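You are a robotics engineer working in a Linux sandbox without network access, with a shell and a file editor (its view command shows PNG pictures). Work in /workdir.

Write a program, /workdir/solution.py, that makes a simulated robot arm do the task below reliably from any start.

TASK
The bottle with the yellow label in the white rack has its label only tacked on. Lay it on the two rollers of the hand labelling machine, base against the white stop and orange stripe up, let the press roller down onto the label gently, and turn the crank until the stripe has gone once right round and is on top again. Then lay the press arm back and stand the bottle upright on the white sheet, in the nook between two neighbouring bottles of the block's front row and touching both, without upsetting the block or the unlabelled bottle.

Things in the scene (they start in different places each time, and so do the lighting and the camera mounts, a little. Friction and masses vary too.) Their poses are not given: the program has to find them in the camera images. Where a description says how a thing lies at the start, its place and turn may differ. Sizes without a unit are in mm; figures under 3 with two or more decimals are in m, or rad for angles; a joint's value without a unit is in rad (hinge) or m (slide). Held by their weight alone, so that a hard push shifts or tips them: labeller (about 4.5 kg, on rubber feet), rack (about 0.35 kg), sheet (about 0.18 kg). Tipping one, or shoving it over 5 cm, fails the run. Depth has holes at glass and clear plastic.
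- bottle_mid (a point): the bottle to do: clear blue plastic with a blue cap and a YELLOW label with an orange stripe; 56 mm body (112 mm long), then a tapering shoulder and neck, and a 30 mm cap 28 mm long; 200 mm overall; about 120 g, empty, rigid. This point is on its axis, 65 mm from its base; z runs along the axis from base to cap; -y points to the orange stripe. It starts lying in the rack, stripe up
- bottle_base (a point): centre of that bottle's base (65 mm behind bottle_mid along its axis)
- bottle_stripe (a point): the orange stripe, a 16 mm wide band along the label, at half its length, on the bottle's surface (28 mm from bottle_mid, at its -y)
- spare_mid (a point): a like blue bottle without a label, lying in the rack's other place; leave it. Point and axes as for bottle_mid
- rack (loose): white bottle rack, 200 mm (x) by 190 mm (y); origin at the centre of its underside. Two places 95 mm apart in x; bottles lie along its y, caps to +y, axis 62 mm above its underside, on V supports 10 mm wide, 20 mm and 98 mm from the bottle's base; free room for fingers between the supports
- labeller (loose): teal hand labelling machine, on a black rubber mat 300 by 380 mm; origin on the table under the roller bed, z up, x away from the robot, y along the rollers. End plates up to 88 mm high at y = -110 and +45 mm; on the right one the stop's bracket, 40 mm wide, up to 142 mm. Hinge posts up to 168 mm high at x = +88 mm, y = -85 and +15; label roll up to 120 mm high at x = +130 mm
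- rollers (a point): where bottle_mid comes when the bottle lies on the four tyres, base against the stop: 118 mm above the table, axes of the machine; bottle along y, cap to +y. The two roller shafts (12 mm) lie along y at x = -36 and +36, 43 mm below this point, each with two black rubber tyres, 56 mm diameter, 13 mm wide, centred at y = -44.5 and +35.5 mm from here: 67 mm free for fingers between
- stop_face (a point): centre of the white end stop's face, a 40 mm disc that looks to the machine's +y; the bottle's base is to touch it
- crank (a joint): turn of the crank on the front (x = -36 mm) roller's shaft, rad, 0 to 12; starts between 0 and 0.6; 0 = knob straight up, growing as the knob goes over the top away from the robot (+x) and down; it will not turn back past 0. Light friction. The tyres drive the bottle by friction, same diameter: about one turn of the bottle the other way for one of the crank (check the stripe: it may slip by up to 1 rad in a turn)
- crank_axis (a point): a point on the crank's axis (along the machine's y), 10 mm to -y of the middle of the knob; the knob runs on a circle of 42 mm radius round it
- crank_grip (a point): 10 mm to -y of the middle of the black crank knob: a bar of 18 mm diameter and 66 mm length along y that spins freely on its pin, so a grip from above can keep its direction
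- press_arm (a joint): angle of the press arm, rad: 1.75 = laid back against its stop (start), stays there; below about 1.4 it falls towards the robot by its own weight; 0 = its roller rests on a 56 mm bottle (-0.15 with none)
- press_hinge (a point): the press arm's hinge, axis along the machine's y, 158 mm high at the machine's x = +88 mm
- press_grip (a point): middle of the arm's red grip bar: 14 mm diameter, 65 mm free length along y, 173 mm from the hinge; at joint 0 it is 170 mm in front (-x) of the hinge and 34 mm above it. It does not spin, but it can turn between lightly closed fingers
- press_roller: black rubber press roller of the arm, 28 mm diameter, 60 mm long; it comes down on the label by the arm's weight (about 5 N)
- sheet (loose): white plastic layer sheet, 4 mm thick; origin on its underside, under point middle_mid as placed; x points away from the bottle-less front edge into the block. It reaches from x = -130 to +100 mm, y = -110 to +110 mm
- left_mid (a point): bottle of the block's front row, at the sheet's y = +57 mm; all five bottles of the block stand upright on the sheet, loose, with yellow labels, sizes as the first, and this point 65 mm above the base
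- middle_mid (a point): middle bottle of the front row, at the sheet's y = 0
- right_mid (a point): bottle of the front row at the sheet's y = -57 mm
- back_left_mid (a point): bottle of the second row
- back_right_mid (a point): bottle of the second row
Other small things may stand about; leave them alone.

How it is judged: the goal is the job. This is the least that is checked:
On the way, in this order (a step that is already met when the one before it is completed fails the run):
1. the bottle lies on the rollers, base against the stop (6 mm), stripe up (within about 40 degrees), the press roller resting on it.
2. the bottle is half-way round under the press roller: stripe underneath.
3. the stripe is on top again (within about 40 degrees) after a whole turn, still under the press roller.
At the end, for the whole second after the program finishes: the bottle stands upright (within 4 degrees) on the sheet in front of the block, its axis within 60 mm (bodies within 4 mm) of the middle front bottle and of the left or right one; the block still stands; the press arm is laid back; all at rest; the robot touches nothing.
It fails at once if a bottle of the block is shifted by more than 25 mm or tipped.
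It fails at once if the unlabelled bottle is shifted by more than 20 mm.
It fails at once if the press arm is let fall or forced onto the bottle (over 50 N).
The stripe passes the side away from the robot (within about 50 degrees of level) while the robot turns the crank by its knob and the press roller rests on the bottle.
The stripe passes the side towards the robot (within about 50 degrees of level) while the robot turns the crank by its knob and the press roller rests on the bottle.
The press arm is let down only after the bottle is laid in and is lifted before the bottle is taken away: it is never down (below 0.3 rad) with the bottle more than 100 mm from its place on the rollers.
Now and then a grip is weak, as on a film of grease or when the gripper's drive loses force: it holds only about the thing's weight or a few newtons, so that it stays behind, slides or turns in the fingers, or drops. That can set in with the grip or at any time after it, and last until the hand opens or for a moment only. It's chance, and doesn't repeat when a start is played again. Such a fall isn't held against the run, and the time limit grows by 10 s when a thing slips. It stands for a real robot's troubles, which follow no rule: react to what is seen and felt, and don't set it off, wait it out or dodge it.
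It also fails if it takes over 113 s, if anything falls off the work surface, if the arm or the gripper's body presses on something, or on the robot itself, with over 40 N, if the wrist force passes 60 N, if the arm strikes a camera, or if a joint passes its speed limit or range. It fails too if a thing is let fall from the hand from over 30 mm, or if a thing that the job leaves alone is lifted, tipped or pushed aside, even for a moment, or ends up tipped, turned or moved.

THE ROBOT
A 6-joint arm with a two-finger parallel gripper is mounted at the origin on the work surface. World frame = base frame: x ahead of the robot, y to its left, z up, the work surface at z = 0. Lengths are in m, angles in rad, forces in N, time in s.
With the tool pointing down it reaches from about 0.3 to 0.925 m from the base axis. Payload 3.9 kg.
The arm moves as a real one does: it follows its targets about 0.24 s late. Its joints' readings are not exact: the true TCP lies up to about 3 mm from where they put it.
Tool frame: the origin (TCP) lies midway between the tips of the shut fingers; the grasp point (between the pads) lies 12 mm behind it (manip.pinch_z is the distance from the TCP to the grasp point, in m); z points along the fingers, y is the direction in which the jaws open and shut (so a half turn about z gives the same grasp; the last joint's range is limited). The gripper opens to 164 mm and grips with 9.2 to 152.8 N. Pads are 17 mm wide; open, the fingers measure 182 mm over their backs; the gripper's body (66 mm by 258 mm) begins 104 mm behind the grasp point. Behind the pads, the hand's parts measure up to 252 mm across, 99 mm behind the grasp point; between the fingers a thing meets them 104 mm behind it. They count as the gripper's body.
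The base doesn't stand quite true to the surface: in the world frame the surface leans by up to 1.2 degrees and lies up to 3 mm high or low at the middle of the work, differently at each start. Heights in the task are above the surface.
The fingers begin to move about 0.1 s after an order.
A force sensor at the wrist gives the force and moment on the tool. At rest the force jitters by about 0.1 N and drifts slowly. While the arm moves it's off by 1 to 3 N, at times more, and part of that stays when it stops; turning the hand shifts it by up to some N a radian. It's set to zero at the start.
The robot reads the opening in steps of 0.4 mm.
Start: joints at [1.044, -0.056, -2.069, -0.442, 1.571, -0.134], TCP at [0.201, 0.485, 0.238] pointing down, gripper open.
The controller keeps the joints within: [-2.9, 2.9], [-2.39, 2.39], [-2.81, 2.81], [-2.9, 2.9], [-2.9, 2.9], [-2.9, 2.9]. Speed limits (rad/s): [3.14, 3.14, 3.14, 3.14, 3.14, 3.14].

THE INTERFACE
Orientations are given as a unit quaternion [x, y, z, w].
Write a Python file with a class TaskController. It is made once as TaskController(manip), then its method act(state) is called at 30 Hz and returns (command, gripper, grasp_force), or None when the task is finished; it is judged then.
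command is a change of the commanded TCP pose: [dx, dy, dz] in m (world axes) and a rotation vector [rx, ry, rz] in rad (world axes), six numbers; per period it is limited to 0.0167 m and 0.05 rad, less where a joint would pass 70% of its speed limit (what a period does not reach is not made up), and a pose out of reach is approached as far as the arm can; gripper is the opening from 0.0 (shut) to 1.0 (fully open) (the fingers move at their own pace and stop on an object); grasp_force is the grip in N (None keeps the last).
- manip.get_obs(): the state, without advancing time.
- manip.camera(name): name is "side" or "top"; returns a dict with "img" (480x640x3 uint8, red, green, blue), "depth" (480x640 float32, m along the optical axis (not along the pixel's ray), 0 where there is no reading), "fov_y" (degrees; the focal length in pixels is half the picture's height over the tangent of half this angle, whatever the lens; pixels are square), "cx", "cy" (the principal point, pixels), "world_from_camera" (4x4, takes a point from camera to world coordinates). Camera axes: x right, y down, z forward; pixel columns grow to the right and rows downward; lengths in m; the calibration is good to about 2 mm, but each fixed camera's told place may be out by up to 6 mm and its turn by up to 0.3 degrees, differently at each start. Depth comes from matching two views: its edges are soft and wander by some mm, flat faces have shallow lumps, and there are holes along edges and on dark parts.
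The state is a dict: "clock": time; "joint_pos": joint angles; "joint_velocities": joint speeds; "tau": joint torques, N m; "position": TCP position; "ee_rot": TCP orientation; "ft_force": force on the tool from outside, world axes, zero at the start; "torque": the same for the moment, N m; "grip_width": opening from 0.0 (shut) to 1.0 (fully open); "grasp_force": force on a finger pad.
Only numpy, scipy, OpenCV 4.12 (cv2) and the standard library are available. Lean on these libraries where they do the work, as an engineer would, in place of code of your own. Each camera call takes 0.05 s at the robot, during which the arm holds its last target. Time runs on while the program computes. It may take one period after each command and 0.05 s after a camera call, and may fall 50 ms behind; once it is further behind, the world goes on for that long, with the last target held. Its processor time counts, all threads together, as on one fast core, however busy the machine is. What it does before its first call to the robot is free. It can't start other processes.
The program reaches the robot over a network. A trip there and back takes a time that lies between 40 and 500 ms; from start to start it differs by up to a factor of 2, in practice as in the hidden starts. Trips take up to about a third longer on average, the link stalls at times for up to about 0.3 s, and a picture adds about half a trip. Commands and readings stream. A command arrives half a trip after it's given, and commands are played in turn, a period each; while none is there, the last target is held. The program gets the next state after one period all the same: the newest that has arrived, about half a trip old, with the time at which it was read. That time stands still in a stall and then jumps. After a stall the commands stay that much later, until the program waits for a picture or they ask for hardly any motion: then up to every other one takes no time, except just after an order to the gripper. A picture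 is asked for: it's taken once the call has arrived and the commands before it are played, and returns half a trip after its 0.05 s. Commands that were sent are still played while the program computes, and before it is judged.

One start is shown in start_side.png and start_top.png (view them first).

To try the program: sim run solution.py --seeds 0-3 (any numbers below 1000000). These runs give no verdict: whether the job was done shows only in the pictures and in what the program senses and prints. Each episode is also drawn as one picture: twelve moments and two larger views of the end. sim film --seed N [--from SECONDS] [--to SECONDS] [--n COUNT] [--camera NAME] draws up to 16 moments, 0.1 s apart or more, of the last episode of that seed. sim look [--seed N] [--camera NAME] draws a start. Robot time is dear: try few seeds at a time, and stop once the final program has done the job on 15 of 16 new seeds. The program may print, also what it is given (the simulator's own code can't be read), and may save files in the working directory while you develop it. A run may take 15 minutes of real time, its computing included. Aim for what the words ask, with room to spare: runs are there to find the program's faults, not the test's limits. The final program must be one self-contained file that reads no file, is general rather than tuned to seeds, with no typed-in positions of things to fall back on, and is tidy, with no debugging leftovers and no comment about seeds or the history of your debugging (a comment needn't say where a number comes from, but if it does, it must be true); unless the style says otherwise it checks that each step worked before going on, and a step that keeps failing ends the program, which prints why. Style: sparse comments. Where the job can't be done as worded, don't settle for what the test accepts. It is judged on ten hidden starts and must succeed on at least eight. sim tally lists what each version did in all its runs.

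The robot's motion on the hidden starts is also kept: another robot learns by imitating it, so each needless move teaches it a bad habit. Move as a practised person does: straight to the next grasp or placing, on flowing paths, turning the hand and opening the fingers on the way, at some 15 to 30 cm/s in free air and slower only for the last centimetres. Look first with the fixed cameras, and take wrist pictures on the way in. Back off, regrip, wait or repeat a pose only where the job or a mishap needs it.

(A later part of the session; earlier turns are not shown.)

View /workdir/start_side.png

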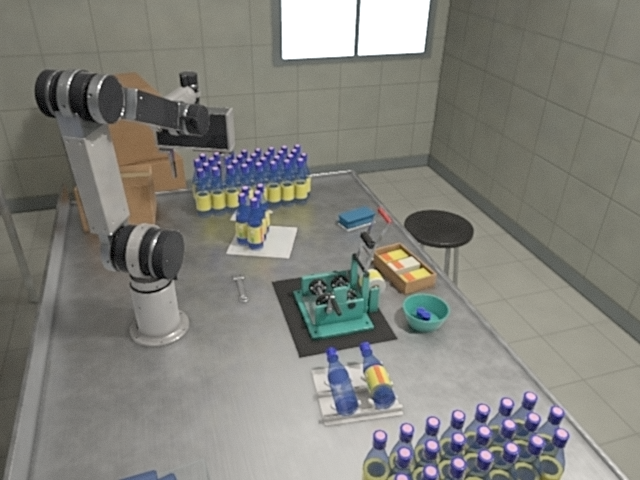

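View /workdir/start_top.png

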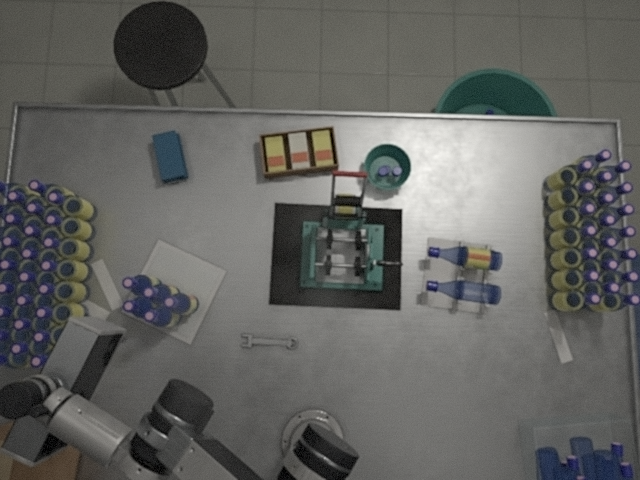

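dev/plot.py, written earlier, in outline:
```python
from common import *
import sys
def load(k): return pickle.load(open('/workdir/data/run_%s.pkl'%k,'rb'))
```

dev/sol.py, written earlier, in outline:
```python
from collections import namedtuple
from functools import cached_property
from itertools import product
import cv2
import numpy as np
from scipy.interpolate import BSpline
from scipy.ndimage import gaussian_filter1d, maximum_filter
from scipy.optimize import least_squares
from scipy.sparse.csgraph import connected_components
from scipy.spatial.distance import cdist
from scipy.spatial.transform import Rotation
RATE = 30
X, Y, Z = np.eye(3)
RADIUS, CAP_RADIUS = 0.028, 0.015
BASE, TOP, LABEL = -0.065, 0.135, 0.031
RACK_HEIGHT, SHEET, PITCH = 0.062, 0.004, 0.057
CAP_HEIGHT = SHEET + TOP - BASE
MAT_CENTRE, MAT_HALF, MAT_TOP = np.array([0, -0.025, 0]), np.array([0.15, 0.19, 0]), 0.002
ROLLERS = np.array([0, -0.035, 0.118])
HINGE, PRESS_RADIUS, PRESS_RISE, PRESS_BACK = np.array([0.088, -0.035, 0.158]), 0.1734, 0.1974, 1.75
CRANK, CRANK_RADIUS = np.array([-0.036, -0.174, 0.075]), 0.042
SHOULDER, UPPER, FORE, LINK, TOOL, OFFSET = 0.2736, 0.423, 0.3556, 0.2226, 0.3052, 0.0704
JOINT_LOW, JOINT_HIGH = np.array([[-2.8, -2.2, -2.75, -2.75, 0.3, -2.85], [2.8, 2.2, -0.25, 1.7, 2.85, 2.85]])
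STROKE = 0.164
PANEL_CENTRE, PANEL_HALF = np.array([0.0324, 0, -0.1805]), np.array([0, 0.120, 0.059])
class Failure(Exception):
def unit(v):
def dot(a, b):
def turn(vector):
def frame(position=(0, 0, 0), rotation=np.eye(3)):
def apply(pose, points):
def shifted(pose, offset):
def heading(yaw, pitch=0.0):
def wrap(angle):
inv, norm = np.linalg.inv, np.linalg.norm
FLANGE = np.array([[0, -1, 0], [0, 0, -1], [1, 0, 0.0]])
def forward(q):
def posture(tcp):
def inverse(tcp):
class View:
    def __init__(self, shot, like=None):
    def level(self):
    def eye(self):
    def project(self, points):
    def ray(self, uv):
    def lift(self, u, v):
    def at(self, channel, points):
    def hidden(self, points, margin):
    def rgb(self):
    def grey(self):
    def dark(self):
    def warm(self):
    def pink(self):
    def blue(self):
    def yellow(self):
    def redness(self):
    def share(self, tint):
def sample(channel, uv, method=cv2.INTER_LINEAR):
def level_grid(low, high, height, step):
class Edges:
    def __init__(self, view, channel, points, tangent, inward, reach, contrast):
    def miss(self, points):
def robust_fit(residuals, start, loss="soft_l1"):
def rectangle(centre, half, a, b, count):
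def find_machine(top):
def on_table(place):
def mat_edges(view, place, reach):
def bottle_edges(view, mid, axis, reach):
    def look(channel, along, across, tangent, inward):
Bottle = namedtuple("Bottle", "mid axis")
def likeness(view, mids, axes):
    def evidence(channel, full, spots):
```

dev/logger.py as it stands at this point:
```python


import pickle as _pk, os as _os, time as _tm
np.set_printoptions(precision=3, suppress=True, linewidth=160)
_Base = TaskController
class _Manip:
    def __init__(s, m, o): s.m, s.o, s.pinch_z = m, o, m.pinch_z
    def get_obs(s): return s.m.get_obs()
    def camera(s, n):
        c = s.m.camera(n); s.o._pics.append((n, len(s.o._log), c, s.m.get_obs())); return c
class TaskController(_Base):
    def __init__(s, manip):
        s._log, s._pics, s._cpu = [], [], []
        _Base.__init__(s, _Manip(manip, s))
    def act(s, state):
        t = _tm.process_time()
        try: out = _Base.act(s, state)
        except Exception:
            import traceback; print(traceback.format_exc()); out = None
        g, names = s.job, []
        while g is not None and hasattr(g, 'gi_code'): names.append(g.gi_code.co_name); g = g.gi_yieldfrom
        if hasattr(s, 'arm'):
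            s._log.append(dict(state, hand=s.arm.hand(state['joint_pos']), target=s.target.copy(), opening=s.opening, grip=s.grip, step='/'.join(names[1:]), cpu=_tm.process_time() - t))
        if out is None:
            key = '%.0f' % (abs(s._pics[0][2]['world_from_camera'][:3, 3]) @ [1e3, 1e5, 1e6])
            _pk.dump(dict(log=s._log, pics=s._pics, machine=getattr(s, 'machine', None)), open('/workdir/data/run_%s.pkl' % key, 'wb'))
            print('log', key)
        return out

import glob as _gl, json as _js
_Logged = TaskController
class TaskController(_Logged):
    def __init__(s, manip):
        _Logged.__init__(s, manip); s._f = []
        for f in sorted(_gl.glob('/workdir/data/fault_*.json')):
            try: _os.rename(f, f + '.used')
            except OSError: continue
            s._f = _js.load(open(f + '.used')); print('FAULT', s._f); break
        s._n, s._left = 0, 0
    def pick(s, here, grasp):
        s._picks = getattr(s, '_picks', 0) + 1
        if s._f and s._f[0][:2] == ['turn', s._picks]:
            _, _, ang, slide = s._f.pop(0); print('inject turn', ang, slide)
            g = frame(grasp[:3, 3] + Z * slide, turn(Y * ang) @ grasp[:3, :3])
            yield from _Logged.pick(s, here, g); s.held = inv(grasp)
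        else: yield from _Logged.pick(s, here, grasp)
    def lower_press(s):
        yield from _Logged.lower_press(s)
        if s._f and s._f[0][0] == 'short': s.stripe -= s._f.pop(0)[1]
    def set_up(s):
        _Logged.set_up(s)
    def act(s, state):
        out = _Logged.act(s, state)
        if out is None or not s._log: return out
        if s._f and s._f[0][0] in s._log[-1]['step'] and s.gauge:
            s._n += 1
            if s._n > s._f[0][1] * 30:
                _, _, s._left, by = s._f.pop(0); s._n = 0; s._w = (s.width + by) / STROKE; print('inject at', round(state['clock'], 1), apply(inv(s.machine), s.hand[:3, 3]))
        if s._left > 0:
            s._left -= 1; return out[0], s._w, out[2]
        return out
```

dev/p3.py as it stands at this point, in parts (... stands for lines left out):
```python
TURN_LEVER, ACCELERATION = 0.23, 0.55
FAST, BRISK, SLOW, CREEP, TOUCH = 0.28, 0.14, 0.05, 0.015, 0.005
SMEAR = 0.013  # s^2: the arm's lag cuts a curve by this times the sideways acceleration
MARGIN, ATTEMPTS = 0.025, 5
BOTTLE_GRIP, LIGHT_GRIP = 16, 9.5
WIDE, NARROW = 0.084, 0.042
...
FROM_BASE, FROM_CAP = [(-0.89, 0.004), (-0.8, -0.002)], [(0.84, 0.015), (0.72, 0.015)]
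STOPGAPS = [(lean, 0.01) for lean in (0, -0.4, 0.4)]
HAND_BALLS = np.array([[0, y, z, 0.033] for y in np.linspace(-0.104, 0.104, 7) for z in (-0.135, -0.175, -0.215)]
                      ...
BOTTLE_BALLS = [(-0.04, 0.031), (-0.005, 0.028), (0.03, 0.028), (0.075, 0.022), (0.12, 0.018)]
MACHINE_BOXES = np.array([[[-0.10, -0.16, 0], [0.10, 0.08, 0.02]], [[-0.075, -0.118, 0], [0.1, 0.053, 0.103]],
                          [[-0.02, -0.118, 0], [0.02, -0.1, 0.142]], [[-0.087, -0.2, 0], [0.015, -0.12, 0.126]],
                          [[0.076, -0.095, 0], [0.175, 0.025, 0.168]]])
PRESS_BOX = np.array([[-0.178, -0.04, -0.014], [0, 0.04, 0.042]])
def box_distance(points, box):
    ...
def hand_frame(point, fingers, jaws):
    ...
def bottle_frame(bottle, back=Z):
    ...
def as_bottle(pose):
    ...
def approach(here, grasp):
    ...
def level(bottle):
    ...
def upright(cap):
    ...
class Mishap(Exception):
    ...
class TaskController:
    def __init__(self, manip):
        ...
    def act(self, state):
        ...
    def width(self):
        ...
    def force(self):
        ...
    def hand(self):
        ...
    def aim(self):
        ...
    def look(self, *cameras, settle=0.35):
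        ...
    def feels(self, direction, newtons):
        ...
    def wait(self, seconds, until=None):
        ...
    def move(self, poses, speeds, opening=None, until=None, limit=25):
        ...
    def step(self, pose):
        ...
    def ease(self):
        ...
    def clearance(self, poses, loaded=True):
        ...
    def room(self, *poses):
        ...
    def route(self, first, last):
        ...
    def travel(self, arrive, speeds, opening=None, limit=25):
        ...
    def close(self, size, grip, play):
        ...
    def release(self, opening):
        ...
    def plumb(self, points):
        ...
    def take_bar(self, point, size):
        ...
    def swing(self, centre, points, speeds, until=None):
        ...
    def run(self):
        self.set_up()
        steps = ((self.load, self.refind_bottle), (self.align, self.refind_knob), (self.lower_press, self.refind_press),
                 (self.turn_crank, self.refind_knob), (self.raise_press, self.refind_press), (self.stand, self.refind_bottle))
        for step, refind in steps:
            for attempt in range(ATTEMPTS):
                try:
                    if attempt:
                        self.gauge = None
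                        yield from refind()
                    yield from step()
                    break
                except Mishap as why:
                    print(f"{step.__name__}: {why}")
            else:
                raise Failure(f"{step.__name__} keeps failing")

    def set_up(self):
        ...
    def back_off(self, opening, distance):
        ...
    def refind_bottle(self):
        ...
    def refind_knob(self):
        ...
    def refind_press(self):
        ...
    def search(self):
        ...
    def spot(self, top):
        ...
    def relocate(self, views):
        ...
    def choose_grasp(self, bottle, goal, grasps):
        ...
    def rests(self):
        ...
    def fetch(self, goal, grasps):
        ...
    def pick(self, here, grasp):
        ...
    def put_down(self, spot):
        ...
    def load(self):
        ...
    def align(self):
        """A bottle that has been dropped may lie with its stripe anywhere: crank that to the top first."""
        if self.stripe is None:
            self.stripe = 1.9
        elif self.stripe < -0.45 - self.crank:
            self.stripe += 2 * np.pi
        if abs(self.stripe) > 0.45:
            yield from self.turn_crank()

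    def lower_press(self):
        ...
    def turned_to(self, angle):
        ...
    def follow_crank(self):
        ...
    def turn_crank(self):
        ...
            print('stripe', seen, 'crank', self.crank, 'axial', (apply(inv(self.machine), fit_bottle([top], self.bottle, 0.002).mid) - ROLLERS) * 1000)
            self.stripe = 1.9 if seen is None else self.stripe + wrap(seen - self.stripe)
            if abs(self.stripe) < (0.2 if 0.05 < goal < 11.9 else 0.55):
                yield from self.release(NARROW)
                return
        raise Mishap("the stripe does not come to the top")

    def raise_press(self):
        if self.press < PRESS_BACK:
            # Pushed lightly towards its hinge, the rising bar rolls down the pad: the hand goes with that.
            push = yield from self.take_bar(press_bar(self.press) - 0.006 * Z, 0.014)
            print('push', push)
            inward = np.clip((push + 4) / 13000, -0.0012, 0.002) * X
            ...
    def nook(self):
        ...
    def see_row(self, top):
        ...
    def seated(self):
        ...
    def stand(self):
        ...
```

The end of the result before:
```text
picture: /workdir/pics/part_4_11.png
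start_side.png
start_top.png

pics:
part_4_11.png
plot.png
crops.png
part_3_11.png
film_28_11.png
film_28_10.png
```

```bash
cd /workdir; cat > dev/t15.py <<'E'
from plot import *
from sol import HINGE,CRANK
np.set_printoptions(precision=1,suppress=True)
for k in sys.argv[1:]:
    r=load(k);L=r['log'];M=np.linalg.inv(r['machine']);print(k)
    pad=np.array([l['grasp_force'] for l in L]);F=np.array([M[:3,:3]@l['ft_force'] for l in L])
    on=np.flatnonzero((pad[1:]>3)&(pad[:-1]<=3))+1
    for i in on:
        if i+8<len(L): print('   %.1f'%L[i]['clock'],L[i]['step'].split('/')[0].ljust(12),'dF',F[i+3:i+7].mean(0)-F[i-12:i-8].mean(0),'w %.1f'%(L[i+5]['grip_width']*164),'pad %.1f'%pad[i+5],(M@L[i+5]['hand'])[:3,3]*1e3)
    for nm in ('load','lower_press','turn_crank','raise_press','stand'):
        I=[i for i,l in enumerate(L) if l['step'].startswith(nm)]
        if I: n=np.linalg.norm(F[I],axis=1);print('      peak',nm,F[I][n.argmax()],L[I[n.argmax()]]['step'],end=';')
    print()
E
OPENBLAS_NUM_THREADS=1 python3 dev/t15.py $(ls -t data/run_* | sed 's/.*run_//;s/.pkl//') | cut -c1-330
```

View /workdir/pics/part_4_11.png

```text
1420301
   8.7 load         dF [-1.6  0.2  1.3] w 55.7 pad 16.0 [  26.4 -406.5   61.4]
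   15.5 load         dF [ 3.7 -0.1  1.8] w 55.7 pad 16.0 [ -2.  -24.  118.8]
   21.2 lower_press  dF [-0.4  0.1  2.1] w 13.5 pad 9.5 [152.  -35.4 316.8]
   30.1 turn_crank   dF [-0.4  1.   5.2] w 17.5 pad 9.5 [ -35.6 -174.9  114.8]
   39.5 raise_press  dF [-18.8  -0.9  13.1] w 13.9 pad 9.5 [-82.9 -35.3 184.7]
   46.5 raise_press  dF [-18.9   0.9  13.8] w 13.9 pad 9.5 [-82.9 -35.6 184.7]
   53.6 raise_press  dF [-19.    0.5  14.1] w 14.3 pad 9.5 [-82.9 -35.5 184.9]
   60.8 raise_press  dF [-19.   -0.6  13.7] w 14.3 pad 9.5 [-82.9 -35.5 184.8]
   67.8 raise_press  dF [-19.4  -1.   12.9] w 13.9 pad 9.5 [-82.8 -35.7 184.8]
      peak load [-4.1 19.8 11.3] load/look/wait;      peak lower_press [-12.1   0.6   7.9] lower_press/lower_press/look/wait;      peak turn_crank [-15.4  -1.7   2.6] turn_crank/swing/move;      peak raise_press [-18.6   0.2  13.9] raise_press/swing/move;
1411773
   8.9 load         dF [-0.2 -0.   0.6] w 55.7 pad 16.0 [  11.2 -387.    61.9]
   13.9 load         dF [2.1 0.8 1.8] w 55.7 pad 16.0 [ -0.9 -32.2 119.7]
   19.6 lower_press  dF [2.1 0.3 2.3] w 13.5 pad 9.5 [151.9 -34.9 317.6]
   27.7 turn_crank   dF [-1.   1.4  1.3] w 17.5 pad 9.5 [ -32.  -174.1  114.8]
   36.0 raise_press  dF [ 7.7 -2.3 -3.9] w 13.5 pad 9.5 [-81.4 -34.8 186.4]
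   44.5 stand        dF [2.1 3.  3.8] w 55.7 pad 16.0 [ -0.6 -18.7 118.4]
      peak load [ 3.  12.3 -5.3] load/look/wait;      peak lower_press [-12.    6.2  11.2] lower_press/lower_press/look/wait;      peak turn_crank [-11.9   5.7  11.3] turn_crank/take_bar/travel/move;      peak raise_press [10.6 -3.1 -7.7] raise_press/swing/move;      peak stand [-1.3 -4.6 12. ] stand/wait;
1428718
   9.1 load         dF [ 0.5 -0.9 -0.4] w 55.7 pad 16.0 [ 127.4 -427.2   61.4]
   17.8 lower_press  dF [1.1 0.1 1.3] w 13.5 pad 9.5 [151.8 -34.5 317.1]
   26.3 turn_crank   dF [0.2 0.5 2.1] w 17.5 pad 9.5 [ -22.7 -173.7  112.6]
   35.8 raise_press  dF [ 3.1 -0.2 -0.5] w 13.5 pad 9.5 [-81.9 -34.5 185.8]
   44.2 stand        dF [1.2 2.4 3.9] w 55.7 pad 16.0 [  0.1 -19.7 118. ]
      peak load [ 0.5 12.7  4.1] load/look/wait;      peak lower_press [-12.7   4.8  11.6] lower_press/lower_press/look/wait;      peak turn_crank [-13.6   5.   12.5] turn_crank/take_bar/travel/move;      peak raise_press [ 19.8   1.  -13.3] raise_press/swing/move;      peak stand [-1.3 -4.2 14.5] stand/wait;
1404124
   9.0 load         dF [-0.7  1.3 -0.5] w 56.1 pad 15.9 [  -1.8 -529.4   61.7]
   9.1 load         dF [-0.7  1.  -0.7] w 56.1 pad 15.9 [  -1.9 -529.6   61.7]
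   17.9 lower_press  dF [ 1.  -0.1  2.1] w 13.5 pad 9.5 [151.9 -34.7 317.6]
   25.3 turn_crank   dF [-1.1 -0.1  3.4] w 17.5 pad 9.5 [ -30.1 -174.1  114.8]
   33.3 raise_press  dF [13.6  0.4 -5. ] w 13.5 pad 9.5 [-81.1 -34.8 186.7]
   41.9 stand        dF [2.8 0.3 1.4] w 55.7 pad 16.0 [  0.7 -19.8 118.7]
   56.8 stand        dF [-0.8 -0.9  0.9] w 55.7 pad 16.0 [-90.7 213.4  58.7]
   72.0 stand        dF [ 0.1  0.1 -0.7] w 55.7 pad 16.0 [-118.   319.7   83.9]
      peak load [ 2.8 15.6  5.2] load/look/wait;      peak lower_press [-8.6 -1.2  9.7] lower_press/look/wait;      peak turn_crank [-7.9 -7.2  6.1] turn_crank/swing/move;      peak raise_press [ 17.9  -1.2 -17.3] raise_press/swing/move;      peak stand [ -3.3 -10.   19.7] stand/wait;
1422967
   8.6 load         dF [-2.   0.6  1.4] w 55.7 pad 16.0 [-111.4 -376.4   61.5]
   16.8 load         dF [1.7 0.2 1. ] w 55.7 pad 16.0 [-114.7 -364.7   62.1]
   25.3 lower_press  dF [1.1 0.3 1.3] w 13.5 pad 9.5 [151.8 -34.7 317.5]
   33.8 turn_crank   dF [ 0.2 -0.1 -1.6] w 17.5 pad 9.5 [ -14.5 -173.9  109.2]
   41.9 raise_press  dF [-9.3 -1.8  7.9] w 13.5 pad 9.5 [-82.6 -34.7 185.9]
   43.8 raise_press  dF [-11.7  -0.2  11.9] w 13.5 pad 9.5 [-16.1 -34.  298.2]
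   50.6 stand        dF [-5.   1.3  4.6] w 55.7 pad 16.0 [ -0.1 -18.9 117.6]
      peak load [ 5.  -0.2  7. ] load/fetch/pick/close/wait;      peak lower_press [-13.6  -0.9  10.2] lower_press/look/wait;      peak turn_crank [-14.2  -0.3   1.5] turn_crank/swing/move;      peak raise_press [ 9.2  0.8 -9.4] raise_press/swing/move;      peak stand [ 1.5  6.7 -5.3] stand/travel/move;
1397034
   8.3 load         dF [1.5 1.2 0.1] w 55.7 pad 16.0 [   9.1 -381.    62. ]
   16.9 lower_press  dF [ 0.7 -0.1  1.9] w 13.5 pad 9.5 [151.8 -34.7 317.6]
   19.7 lower_press  dF [-10.1   0.1   1.5] w 13.5 pad 9.5 [-77.9 -34.7 212.2]
   24.0 turn_crank   dF [-0.2  0.6  3.5] w 17.5 pad 9.5 [ -24.2 -174.   113.6]
   34.7 turn_crank   dF [-0.9  1.   3.6] w 17.5 pad 9.5 [ -45.6 -173.8   32.3]
   41.1 raise_press  dF [ 6.5 -0.3 -3.6] w 13.5 pad 9.5 [-81.7 -34.8 186.4]
   49.9 stand        dF [1.9 0.4 1.4] w 55.7 pad 16.0 [ -0.2 -19.7 118.3]
      peak load [-3.2 17.   5.1] load/look/wait;      peak lower_press [-19.3  -1.6   3.3] lower_press/swing/move;      peak turn_crank [13.5 -1.5 -3.9] turn_crank/swing/move;      peak raise_press [ 18.2  -3.9 -16.3] raise_press/swing/move;      peak stand [8.4 2.3 7.4] stand/fetch/pick/close/wait;
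1426878
   9.1 load         dF [-1.6 -0.4  1.6] w 55.7 pad 16.0 [ -28.6 -381.2   61.9]
      peak load [-0.2 -3.3 -2.9] load/travel/move;
1424571
   8.2 load         dF [ 0.2  0.2 -1.4] w 55.7 pad 19.9 [ -55.9 -378.7   61.5]
   13.2 load         dF [ 0.6  0.4 -0.7] w 55.7 pad 20.0 [  0.  -31.8 118.3]
   18.5 lower_press  dF [1.2 0.2 1.9] w 13.5 pad 9.5 [151.9 -34.8 317.7]
   25.9 turn_crank   dF [ 0.1 -0.7  3.9] w 17.5 pad 9.5 [ -23.3 -174.2  113.6]
   33.9 raise_press  dF [14.1 -0.6 -6.3] w 13.5 pad 9.5 [-81.1 -34.7 186.7]
   42.3 stand        dF [3.2 0.8 0.4] w 55.7 pad 20.0 [  0.5 -18.1 118.4]
      peak load [-5.3 12.6 10.5] load/release/wait;      peak lower_press [-14.9   6.   10.6] lower_press/look/wait;      peak turn_crank [13.4 -8.5 -3.2] turn_crank/swing/move;      peak raise_press [ 18.1  -0.6 -19. ] raise_press/swing/move;      peak stand [ 1.7 -9.9 21.2] stand/wait;
1396532
   9.2 load         dF [-1.   0.1  1.5] w 55.7 pad 20.0 [  31.6 -418.7   61.8]
   17.9 lower_press  dF [-1.2  0.3  2.3] w 13.5 pad 9.5 [151.7 -34.8 317.4]
   26.4 turn_crank   dF [-0.7 -0.4  0.9] w 17.5 pad 9.5 [ -21.3 -174.2  112.4]
   34.5 raise_press  dF [-6.9 -0.8  6.2] w 13.5 pad 9.5 [-82.5 -34.8 185.8]
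   43.4 stand        dF [ 1.   0.5 -0.4] w 55.7 pad 20.0 [ -0.3 -18.8 117.8]
      peak load [-1.4 12.9  4.5] load/look/wait;      peak lower_press [-19.6   3.    9.1] lower_press/look/wait;      peak turn_crank [-19.8   3.5   9.9] turn_crank/take_bar/travel/move;      peak raise_press [-20.6   1.2  10. ] raise_press/swing/move;      peak stand [-0.9  5.3 -4.3] stand/travel/move;
1396493
   9.1 load         dF [-0.3  2.1  1.5] w 55.7 pad 20.0 [ -35.7 -483.    61.7]
   17.9 lower_press  dF [0.  0.1 2.1] w 13.5 pad 9.5 [151.8 -34.7 317.4]
   26.1 turn_crank   dF [-0.8 -0.7  2.9] w 17.5 pad 9.5 [ -25.9 -174.3  114.1]
   34.2 raise_press  dF [-3.3 -0.   4.1] w 13.5 pad 9.5 [-82.2 -34.7 186. ]
   42.8 stand        dF [0.4 0.5 0.3] w 55.7 pad 20.0 [  0.1 -18.8 118.1]
      peak load [-0.1 13.9  4.9] load/look/wait;      peak lower_press [-19.6   1.   10.5] lower_press/look/wait;      peak turn_crank [-9.5 -6.2  5.7] turn_crank/swing/move;      peak raise_press [  3.8   0.5 -10.1] raise_press/swing/move;      peak stand [ 1.9 -0.4  5.5] stand/fetch/pick/travel/move;
1416331
   8.1 load         dF [-0.4  0.1  0.8] w 55.7 pad 20.0 [  13.9 -445.3   62.5]
   14.0 load         dF [-1.  -0.6  1.2] w 55.7 pad 20.0 [  13.1 -446.    61.8]
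   19.9 load         dF [-0.8 -0.3  0.7] w 55.7 pad 20.0 [  13.1 -445.8   61.7]
      peak load [7.8 3.7 2.5] load/fetch/put_down/travel/move;
```

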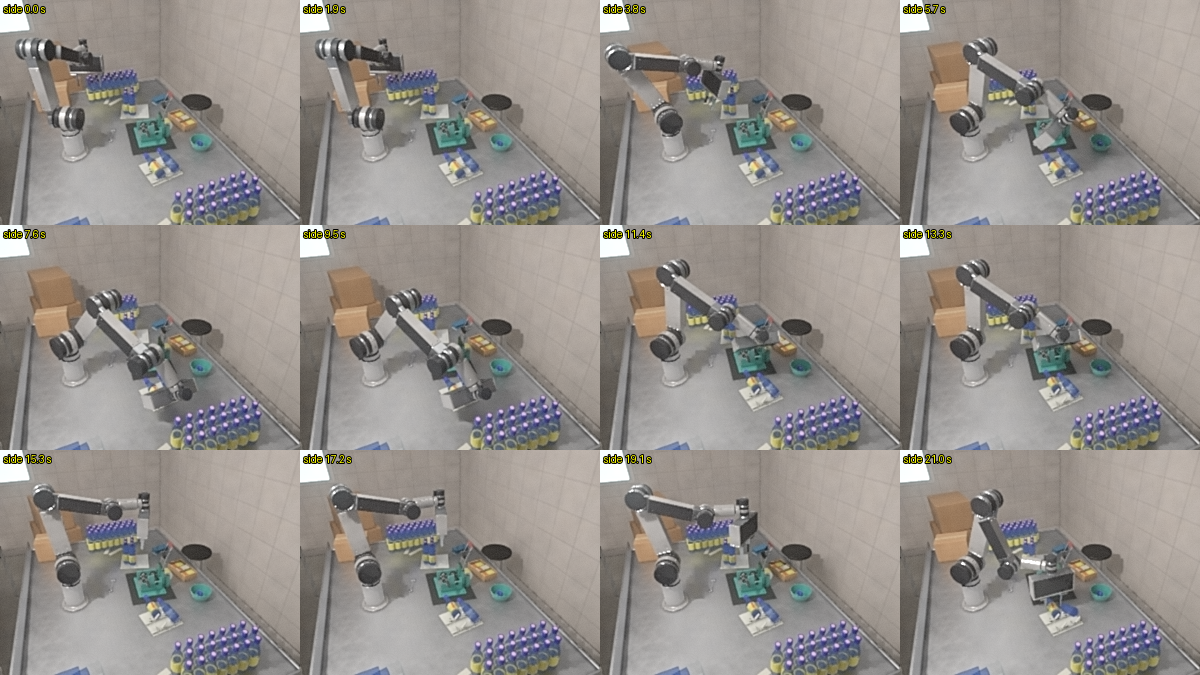

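```bash
cd /workdir; cat dev/common.py; cat > dev/t16.py <<'E'
from common import *
from sol import *
out=[];H=[]
for c in caps()[:8]:
    V=[View(c['top']),View(c['side'])] if isinstance(c,dict) and 'top' in c else None
    if V is None: print(type(c), c.keys() if isinstance(c,dict) else len(c)); break
    pl,b=survey(V);R=bottle_frame(b)
    spare=max((1,-1),key=lambda s:V[0].at(V[0].blue,apply(R,[[0,s*.095,0]]))[0])
    row=[]
    for v in V:
        u=v.project(apply(R,[0,spare*.047,.02]));w=70 if v is V[0] else 60
        im=cv2.resize(cv2.getRectSubPix(v.image,(2*w,2*w),tuple(u)),(450,450),interpolation=cv2.INTER_CUBIC)
        row.append(im)
    out.append(np.vstack(row))
    g=np.mgrid[0:480,0:640].reshape(2,-1);P=apply(inv(R),V[0].lift(g[1],g[0]));P[:,1]*=spare
    H.append(P[(abs(P[:,1]-.047)<.13)&(abs(P[:,2]-.02)<.14)&(P[:,0]<.1)])
cv2.imwrite('pics/a.png',np.hstack(out[:4])[...,::-1])
P=np.vstack(H);np.set_printoptions(linewidth=250)
ys=np.arange(-.07,.17,.008);print('    ',(ys*1e3).round().astype(int))
for z in np.arange(-.1,.14,.006):
    print('%4d'%(z*1e3),np.array([int(np.median(P[m,0])*1e3+62) if (m:=(abs(P[:,1]-y)<.004)&(abs(P[:,2]-z)<.003)).sum()>3 else -99 for y in ys]))
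E
OPENBLAS_NUM_THREADS=1 python3 dev/t16.py
```

```text
import pickle,glob,cv2,numpy as np
from scipy.spatial.transform import Rotation as R
from scipy.optimize import least_squares
np.set_printoptions(precision=4,suppress=True,linewidth=170)
def caps(): return [pickle.load(open(x,'rb')) for x in sorted(glob.glob('/workdir/data/cap_*.pkl'),key=lambda s:int(s.split('_')[1]))]
def proj(c,P):
    T=c['world_from_camera'];q=(P-T[:3,3])@T[:3,:3];F=240/np.tan(np.radians(c['fov_y'])/2)
    return np.stack([q[...,0]/q[...,2]*F+c['cx'],q[...,1]/q[...,2]*F+c['cy']],-1)
def cloud(c):
    dep=c['depth'];F=240/np.tan(np.radians(c['fov_y'])/2);v,u=np.mgrid[:480,:640];T=c['world_from_camera']
    return np.stack([(u-c['cx'])/F*dep,(v-c['cy'])/F*dep,dep],-1)@T[:3,:3].T+T[:3,3]
def ortho(c,o,a,b,ra,rb,step):
    A,B=np.meshgrid(np.arange(*ra,step),np.arange(*rb,step))
    uv=proj(c,o+A[...,None]*a+B[...,None]*b).astype('f4')
    return cv2.remap(c['img'],uv[...,0],uv[...,1],cv2.INTER_CUBIC)[...,::-1].copy()
def plane(c):
    P=cloud(c).reshape(-1,3);P=P[(P[:,0]>.1)&(P[:,0]<.85)&(abs(P[:,1])<.7)&(abs(P[:,2])<.03)]
    P=P[(abs(P[:,0]-.52)>.2)]
    A=np.c_[P[:,0],P[:,1],np.ones(len(P))];w=np.ones(len(P),bool)
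    for t in(.01,.007,.007,.007): x=np.linalg.lstsq(A[w],P[w,2],rcond=None)[0];w=abs(A@x-P[:,2])<t
    n=np.array([-x[0],-x[1],1]);n/=np.linalg.norm(n);T=np.eye(4);T[:3,:3]=R.from_rotvec(np.cross([0,0,1],n)).as_matrix();T[2,3]=x[2]
    c=dict(c);c['world_from_camera']=np.linalg.inv(T)@c['world_from_camera'];return c
def lin(c): return (c['img'].astype('f4')/255)**2.2
def edge(c,ch,p0,p1,inn,w=4,n=24):
    P=p0+np.linspace(0,1,n)[:,None]*(p1-p0);uv=proj(c,P);t=uv[-1]-uv[0];t/=np.linalg.norm(t);nn=np.array([-t[1],t[0]])
    if (proj(c,P[0]+inn*.005)-uv[0])@nn<0: nn=-nn
    s=np.arange(-w,w+.01,.25);g=(uv[:,None]+s[None,:,None]*nn).astype('f4')
    pr=cv2.remap(ch,g[...,0],g[...,1],cv2.INTER_CUBIC);d=pr[:,6:]-pr[:,:-6];k=d[:,1:-1].argmax(1)+1;i=np.arange(n)
    a,b,e=d[i,k-1],d[i,k],d[i,k+1];o=s[3:-3][k]+.25*np.clip(.5*(a-e)/(a-2*b+e-1e-9),-1,1)
    return P,uv+o[:,None]*nn,nn
def pose(x):
    T=np.eye(4);T[:3,:3]=R.from_rotvec([0,0,x[2]]).as_matrix();T[:2,3]=x[:2];return T
def inframe(c,T):
    c=dict(c);c['world_from_camera']=np.linalg.inv(T)@c['world_from_camera'];return c
def fitrect(c,ch,x,z,sides=(0,1,2,3),fix=None):
    # x = cx,cy,yaw,hx,hy
    def pts(x,k,t):
        sx,sy=[(1,0),(-1,0),(0,1),(0,-1)][k];L=np.c_[(sx+abs(sy)*t)*x[3],(sy+abs(sx)*t)*x[4],t*0+z];T=pose(x);return L@T[:3,:3].T+T[:3,3]
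    t=np.linspace(-.9,.9,40)
    for w in(8,4,2.5):
        ob=[]
        for k in sides:
            P=pts(x,k,t);ob.append(edge(c,ch,P[0],P[-1],np.r_[x[:2],z]-P.mean(0),w,40))
        x0=x.copy()
        x=least_squares(lambda x:np.concatenate([(proj(c,pts(x,k,t))-o[1])@o[2] for k,o in zip(sides,ob)]+[(x-x0)*1]),x,loss='cauchy',f_scale=.3,x_scale=.001).x
    return x
<class 'dict'> dict_keys(['st', 'top0', 'side0', 'top1', 'side1'])
Traceback (most recent call last):
  File "/workdir/dev/t16.py", line 17, in <module>
    cv2.imwrite('pics/a.png',np.hstack(out[:4])[...,::-1])
                             ~~~~~~~~~^^^^^^^^^
ValueError: need at least one array to concatenate
```

```bash
cd /workdir; sed -i "s/V=\[View(c\['top'\]),View(c\['side'\])\] if isinstance(c,dict) and 'top' in c else None/V=[View(c['top0']),View(c['side0'])]/; s/caps()\[:8\]/caps()/" dev/t16.py; OPENBLAS_NUM_THREADS=1 python3 dev/t16.py
```

View /workdir/pics/a.png

```text
     [-70 -62 -54 -46 -38 -30 -22 -14  -6   2  10  18  26  34  42  50  58  66  74  82  90  98 106 114 122 130 138 146 154 162]
-100 [ 0  0  0  0  0  0  0  0  0  0  0 -1  0  0 -1 -1 -1 -1  0  0  0  0  0  0  0  0  0  0  0 -1]
 -94 [ 0  0  0  0 -1  0  0  0  1  0  0  0  0  0  0  0  0 -1  0  0  0  0  0  0  0  0 -1  0 -1 -1]
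 -88 [ 0  0  0  0 -1  0  0  0  0  2  1  1  0  0  0  0 -1  0 -1 -2  1  0  0  0  0  0  0  0  0  0]
 -81 [  0   0  -1   0   0   0   1   4 -99 -99 -99   2   2   0   0   0   0   0  -2   1 -99 -99   2   1   0   0   0   0   0   0]
 -75 [  0   0   0   0   1   3   5 -99 -99 -99 -99   5   2   2   2   0   0   1   0   1 -99 -99 -99 -99   1   1   2   0   0   0]
 -69 [  0   0   0   2   4   8  15 -99 -99 -99 -99 -99   4   5   3   2   2   4   3 -99 -99 -99 -99 -99   2   3   2   2   0   0]
 -63 [  0   1   2   5  10  17 -99 -99 -99 -99 -99 -99  12   9   6   6   7  12  15 -99 -99 -99 -99 -99   6   8   6   3   0   0]
 -57 [  0   1   4  11  17  29 -99 -99 -99 -99 -99 -99  22  19  13  10  17  27 -99 -99 -99 -99 -99 -99  22  20  13   7   2   0]
 -51 [  0   2   7  13  20  28 -99 -99 -99 -99 -99 -99  36  30  16  14  19  28  24 -99 -99 -99 -99 -99  30  23  13   9   1   0]
 -45 [  1   2   7  13  21  25  18 -99 -99 -99 -99 -99  38  25  15  13  15  15   9 -99 -99 -99 -99 -99  29  20  11   7   0  -1]
 -39 [  1   1   3   9  18  22   9 -99 -99 -99 -99 -99  31  19  13   9  11   6   3 -99 -99 -99 -99 -99  15  12   7   3   1  -1]
 -33 [  0   0   2   6  14  35  52  68 -99 -99 -99  65  41  13   7   6   5   3   1   0 -99 -99 -99 -99   9   5   4   2   0   0]
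 -27 [  0   0   1   4  11  36  73  86  88  89  87  81  57  11   5   3   3   2   2 -99 -99 -99 -99 -99   4   4   3   1   0   0]
 -21 [  1   0   2   3   9  40  76  87  89  89  87  82  64  10   4   3   3   2   0 -99 -99 -99 -99 -99   4   5   4   2   0   0]
 -15 [  0   0   1   4   9  42  75  86  90  90  87  83  66  12   5   2   3   4   3 -99 -99 -99 -99 -99   3   2   4   2   1   0]
  -9 [  0   0   0   5   8  42  76  87  89  90  87  82  66  13   4   3   4   4   3   1 -99 -99 -99 -99   4   3   4   2   0   0]
  -3 [  0   0   2   5  11  37  75  86  90  90  89  82  67  13   4   4   3   5   4   2 -99 -99 -99 -99   2   4   4   2   2   1]
   2 [  0   1   2   5  13  39  76  85  90  91  89  83  63  10   5   4   5   6   5 -99 -99 -99 -99 -99   3   3   6   3   1   0]
   8 [  0   1   2   6  13  44  76  86  90  91  89  83  62  15   6   5   6  10  12 -99 -99 -99 -99 -99   3   7   6   4   2   0]
  14 [  0   0   2   8  17  52  77  86  89  91  89  83  64  18   9   8  10  19  22 -99 -99 -99 -99 -99   8   9   8   7   2   0]
  20 [ -1   0   4  10  21  53  78  85  89  91  89  84  65  28  11  11  19  32 -99 -99 -99 -99 -99 -99  14  14  10   9   2   0]
  26 [ -1   0   5  13  23  43  76  85  88  91  88  83  62  27  15  15  21  31  26 -99 -99 -99 -99 -99  25  25  17   9   4   0]
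  32 [ -1   0   4  10  17  23  77  86  92  92  89  82  31  19  12  12  19  24   9 -99 -99 -99 -99 -99  25  22  15   8   3   0]
  38 [ -1   0   2   8   9   8   3 -99 -99 -99 -99   2  12  11   7   8   8  10   6 -99 -99 -99 -99 -99  25  13   8   6   2   0]
  44 [ -1   0   1   5   6   3   1 -99 -99 -99 -99   4   6   5   5   4   5   4   6   5 -99 -99 -99 -99   7   6   7   4   2   1]
  50 [ -1   0   0   3   4   2   2   0 -99 -99 -99   4   4   4   4   3   3   3   4   5 -99 -99 -99   6   3   3   3   2   1   1]
  56 [  0   0   2   3   4   3   2   0 -99 -99 -99   4   4   3   4   3   3   4   4   6 -99 -99 -99   2   3   2   3   2   1   1]
  62 [  0   0   2   4   4   4   2   1 -99 -99   2   4   2   3   2   3   3   4   5   5   4 -99 -99   2   1   4   2   1   0   0]
  68 [  0   1   2   4   5   2   3   2 -99 -99   2   3   2   2   2   3   3   4   4   5   7 -99   2   2   2   2   2   0   0   0]
  74 [  1   1   2   4   3   3   2   2   0 -99   4   2   4   3   3   4   4   3   5   6   4 -99   2   2   1   2   2   1   0   0]
  80 [  0   1   2   4   3   3   3   4   2 -99   4   3   3   2   4   3   4   4   3   5   3 -99   3   3   2   2   2   1   0  -1]
  86 [  0   1   3   2   3   3   4   6   4   5   6   6   3   3   3   2   3   3   3   5   8 -99   4   5   3   2   2   0   0   0]
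  92 [  0   1   2   3   3   5   5   7   7   9  10   7   4   4   3   3   3   2   4   9  10 -99   5   6   5   4   2   1   0   0]
  98 [ 0  0  2  2  4  4  9 11 11 13 12  7  4  4  4  4  3  4  9 19 65 69 15  7  4  2  1  1  0  0]
 104 [ 0  0  1  3  3  5 14 34 66 65 34 12  5  4  2  4  3  4  8 36 67 70 46 14  5  4  2  1  0  0]
 110 [ 0  0  1  2  3  5 13 46 70 71 50  9  4  4  3  3  4  2  8 52 71 69 57 12  5  5  2  1  0 -1]
 116 [ 0  0  1  3  2  4 10 49 72 71 54 10  3  3  3  3  2  3  6 51 70 70 55 17  5  3  3  1  0  0]
 122 [ 0  0  0  1  3  3  9 51 71 71 51  9  2  3  1  2  2  1  3 45 67 68 51 11  4  4  2  1  0  0]
 128 [-1  0  0  0  0  3  5 40 64 63 41  5  1  0  0  1  1  1  1 15 57 64 35  6  3  1  1  1  0  0]
 134 [ 0  0  0  0  0  0  2 10 23 22 10  2  1  0  0  0  0  0  0  4 25 35 14  2  1  1  0  0 -1  0]
```

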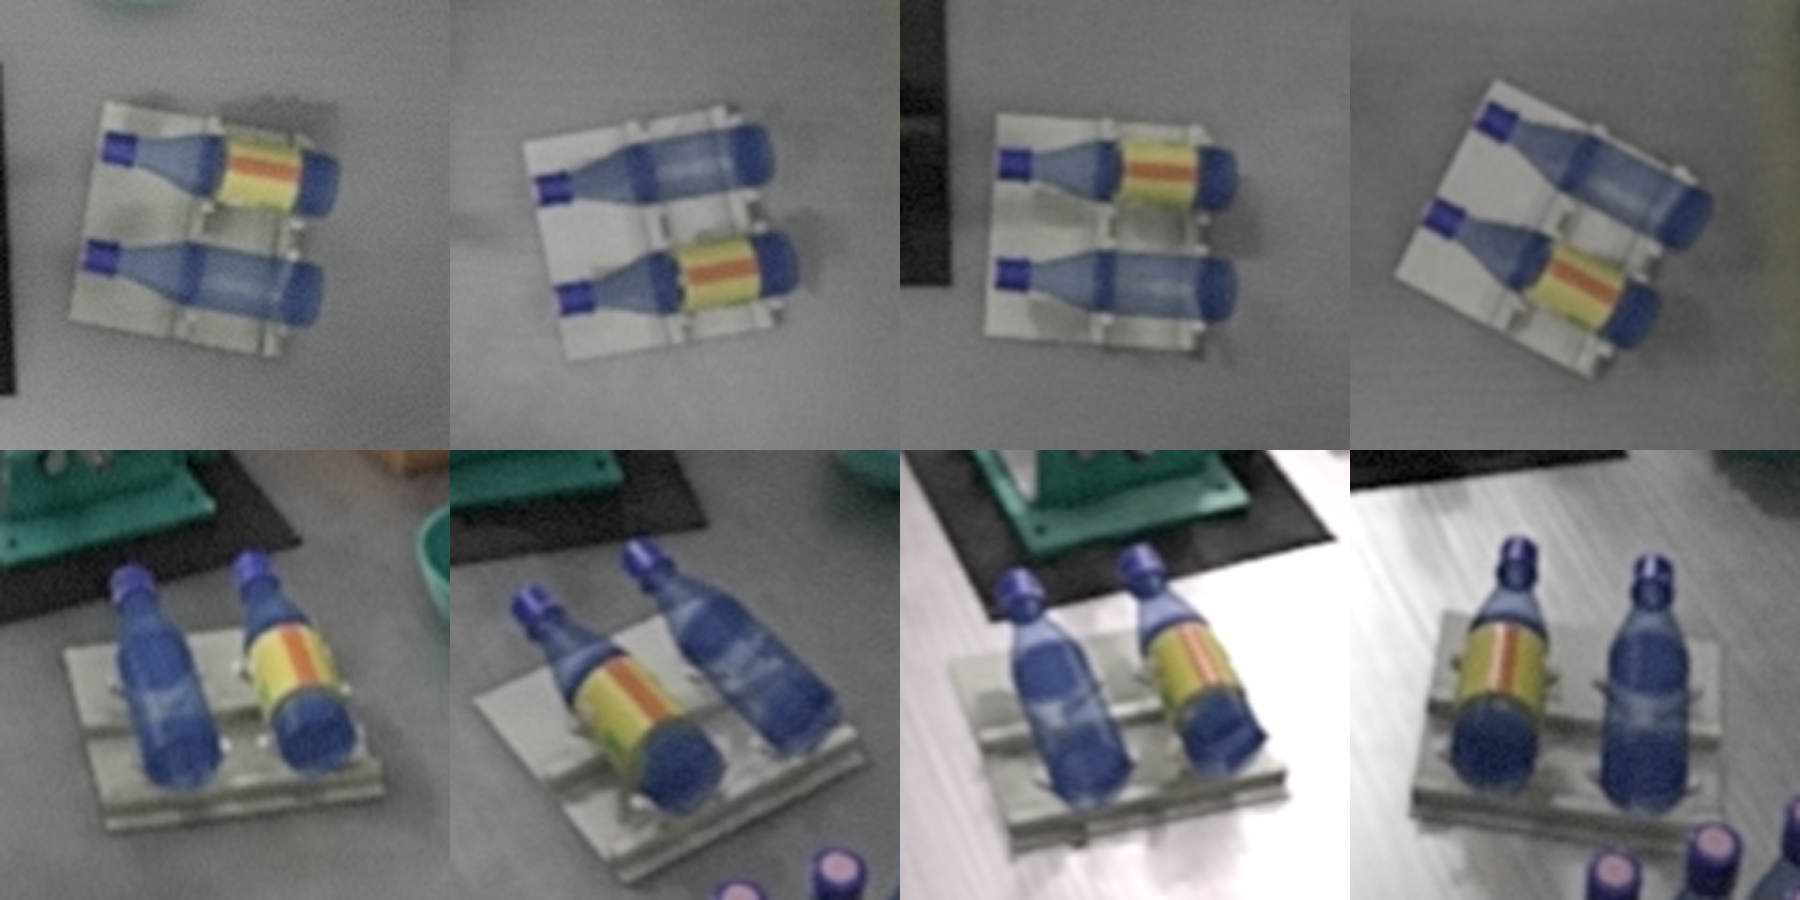

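```bash
cd /workdir; cat dev/rep.py dev/t13.py; cat > dev/t17.py <<'E'
from plot import *
for k in sys.argv[1:]:
    L=load(k)['log'];print(k,[(round(l['clock'],1),l['step'].split('/')[-2:][0],round(l['cpu'],2)) for l in L if l['cpu']>.1])
E
OPENBLAS_NUM_THREADS=1 python3 dev/t17.py 1420301 1411773 1428718
```

```text
from plot import *
from sol import *
np.set_printoptions(precision=3,legacy='1.25')
def replay(k,upto=None):
    r=load(k);P=r['pics']
    class M:
        pinch_z=.0115
        def camera(s,n): return P[n=='side'][2]
    c=TaskController(M());c.state=r['log'][0];c.set_up();V=[]
    for n,i,s,st in P[2:upto]:
        v=View(s,c.cameras[n]);c.arm.sight([v],[st['joint_pos']]);V.append((n,v,st));c.state=st
    c.target=forward(c.state['joint_pos']);c.opening=c.width
    return c,V
def draw(v,b,half=70):
    u=v.project(b.mid).round();im=cv2.resize(cv2.getRectSubPix(v.image,(2*half+1,2*half+1),tuple(u))[...,::-1],None,fx=3,fy=3,interpolation=cv2.INTER_CUBIC)
    side=unit(np.cross(b.axis,v.eye-b.mid));O=[(-65,28),(47,28),(107,13),(107,15),(135,15)];O=O+[(s,-t) for s,t in O[::-1]]
    cv2.polylines(im,[((v.project(np.array([b.mid+s*b.axis/1e3+t*side/1e3 for s,t in O]))-u+half+.5)*3).astype('i4')],True,(0,0,255));return im
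from plot import *
from sol import *
import sol,time,collections
np.set_printoptions(precision=2,legacy='1.25')
class M:
    pinch_z=.0115
    def camera(s,n): return s.d[n+'0']
rng=np.random.default_rng(0);cnt=collections.Counter();far=[]
for d in caps():
    m=M();m.d=d;c=TaskController(m);c.state=dict(d['st']);c.set_up();rack0=c.rack
    print('nook',[round(c.room(c.nook()@hand_frame(al*Z,-np.sin(l)*Z-np.cos(l)*X,j)),3) for l,al in FROM_CAP for j in(Y,-Y)],'rollers',[round(c.room(c.rollers@hand_frame(al*Z,-np.sin(l)*Z-np.cos(l)*X,Y)),4) for l,al in FROM_BASE+FROM_CAP])
    for i in range(40):
        b=Bottle(np.r_[rng.uniform(.36,.62),rng.uniform(-.47,-.27),.062],heading(np.radians(rng.uniform(55,120))))
        if apply(inv(c.machine),b.mid)[1]>-.34: continue
        c.rack=bottle_frame(b);ch=c.choose_grasp(b,c.rollers,FROM_BASE+FROM_CAP)
        key=None if ch is None else round(float(np.arcsin(-ch[1][2,2])),2);cnt[key]+=1
        if ch is None: print('none',b.mid,np.degrees(np.arctan2(b.axis[1],b.axis[0])))
    c.rack=rack0
    for i in range(40):
        b=Bottle(np.r_[rng.uniform(.3,.7),rng.uniform(-.45,.45),.028],heading(rng.uniform(0,6.28)))
        p=apply(inv(c.machine),b.mid+np.outer([-.06,0,.06,.13],b.axis))
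        if (box_distance(p,MACHINE_BOXES[0])<.03).any() or cdist((b.mid+np.outer([-.06,0,.06,.13],b.axis))[:,:2],c.standing).min()<.056 or box_distance(apply(inv(c.rack),b.mid),c.rack_box)<.04: continue
        r=[c.choose_grasp(b,*ch) is not None for ch in((c.nook(),FROM_CAP),(c.rollers,FROM_BASE+FROM_CAP),(None,STOPGAPS+FROM_BASE+FROM_CAP))]
        cnt[tuple(r)]+=1
        if not any(r): far.append((apply(inv(c.machine),b.mid)[:2],norm(b.mid-c.row[1]*[1,1,0]).round(2)))
print(cnt);print(far)
1420301 [(0.0, 'travel', 0.99), (8.8, 'travel', 0.21), (14.6, 'close', 0.12), (16.9, 'travel', 0.15), (43.1, 'travel', 0.14), (50.2, 'travel', 0.14), (57.4, 'travel', 0.13), (64.5, 'travel', 0.17)]
1411773 [(0.0, 'travel', 0.93), (15.3, 'travel', 0.15), (39.9, 'travel', 0.14), (43.9, 'close', 0.14), (48.5, 'stand', 0.13), (54.2, '', 0.13)]
1428718 [(0.0, 'travel', 0.87), (13.5, 'travel', 0.22), (39.7, 'travel', 0.12), (48.3, 'stand', 0.13), (53.7, '', 0.12)]
```

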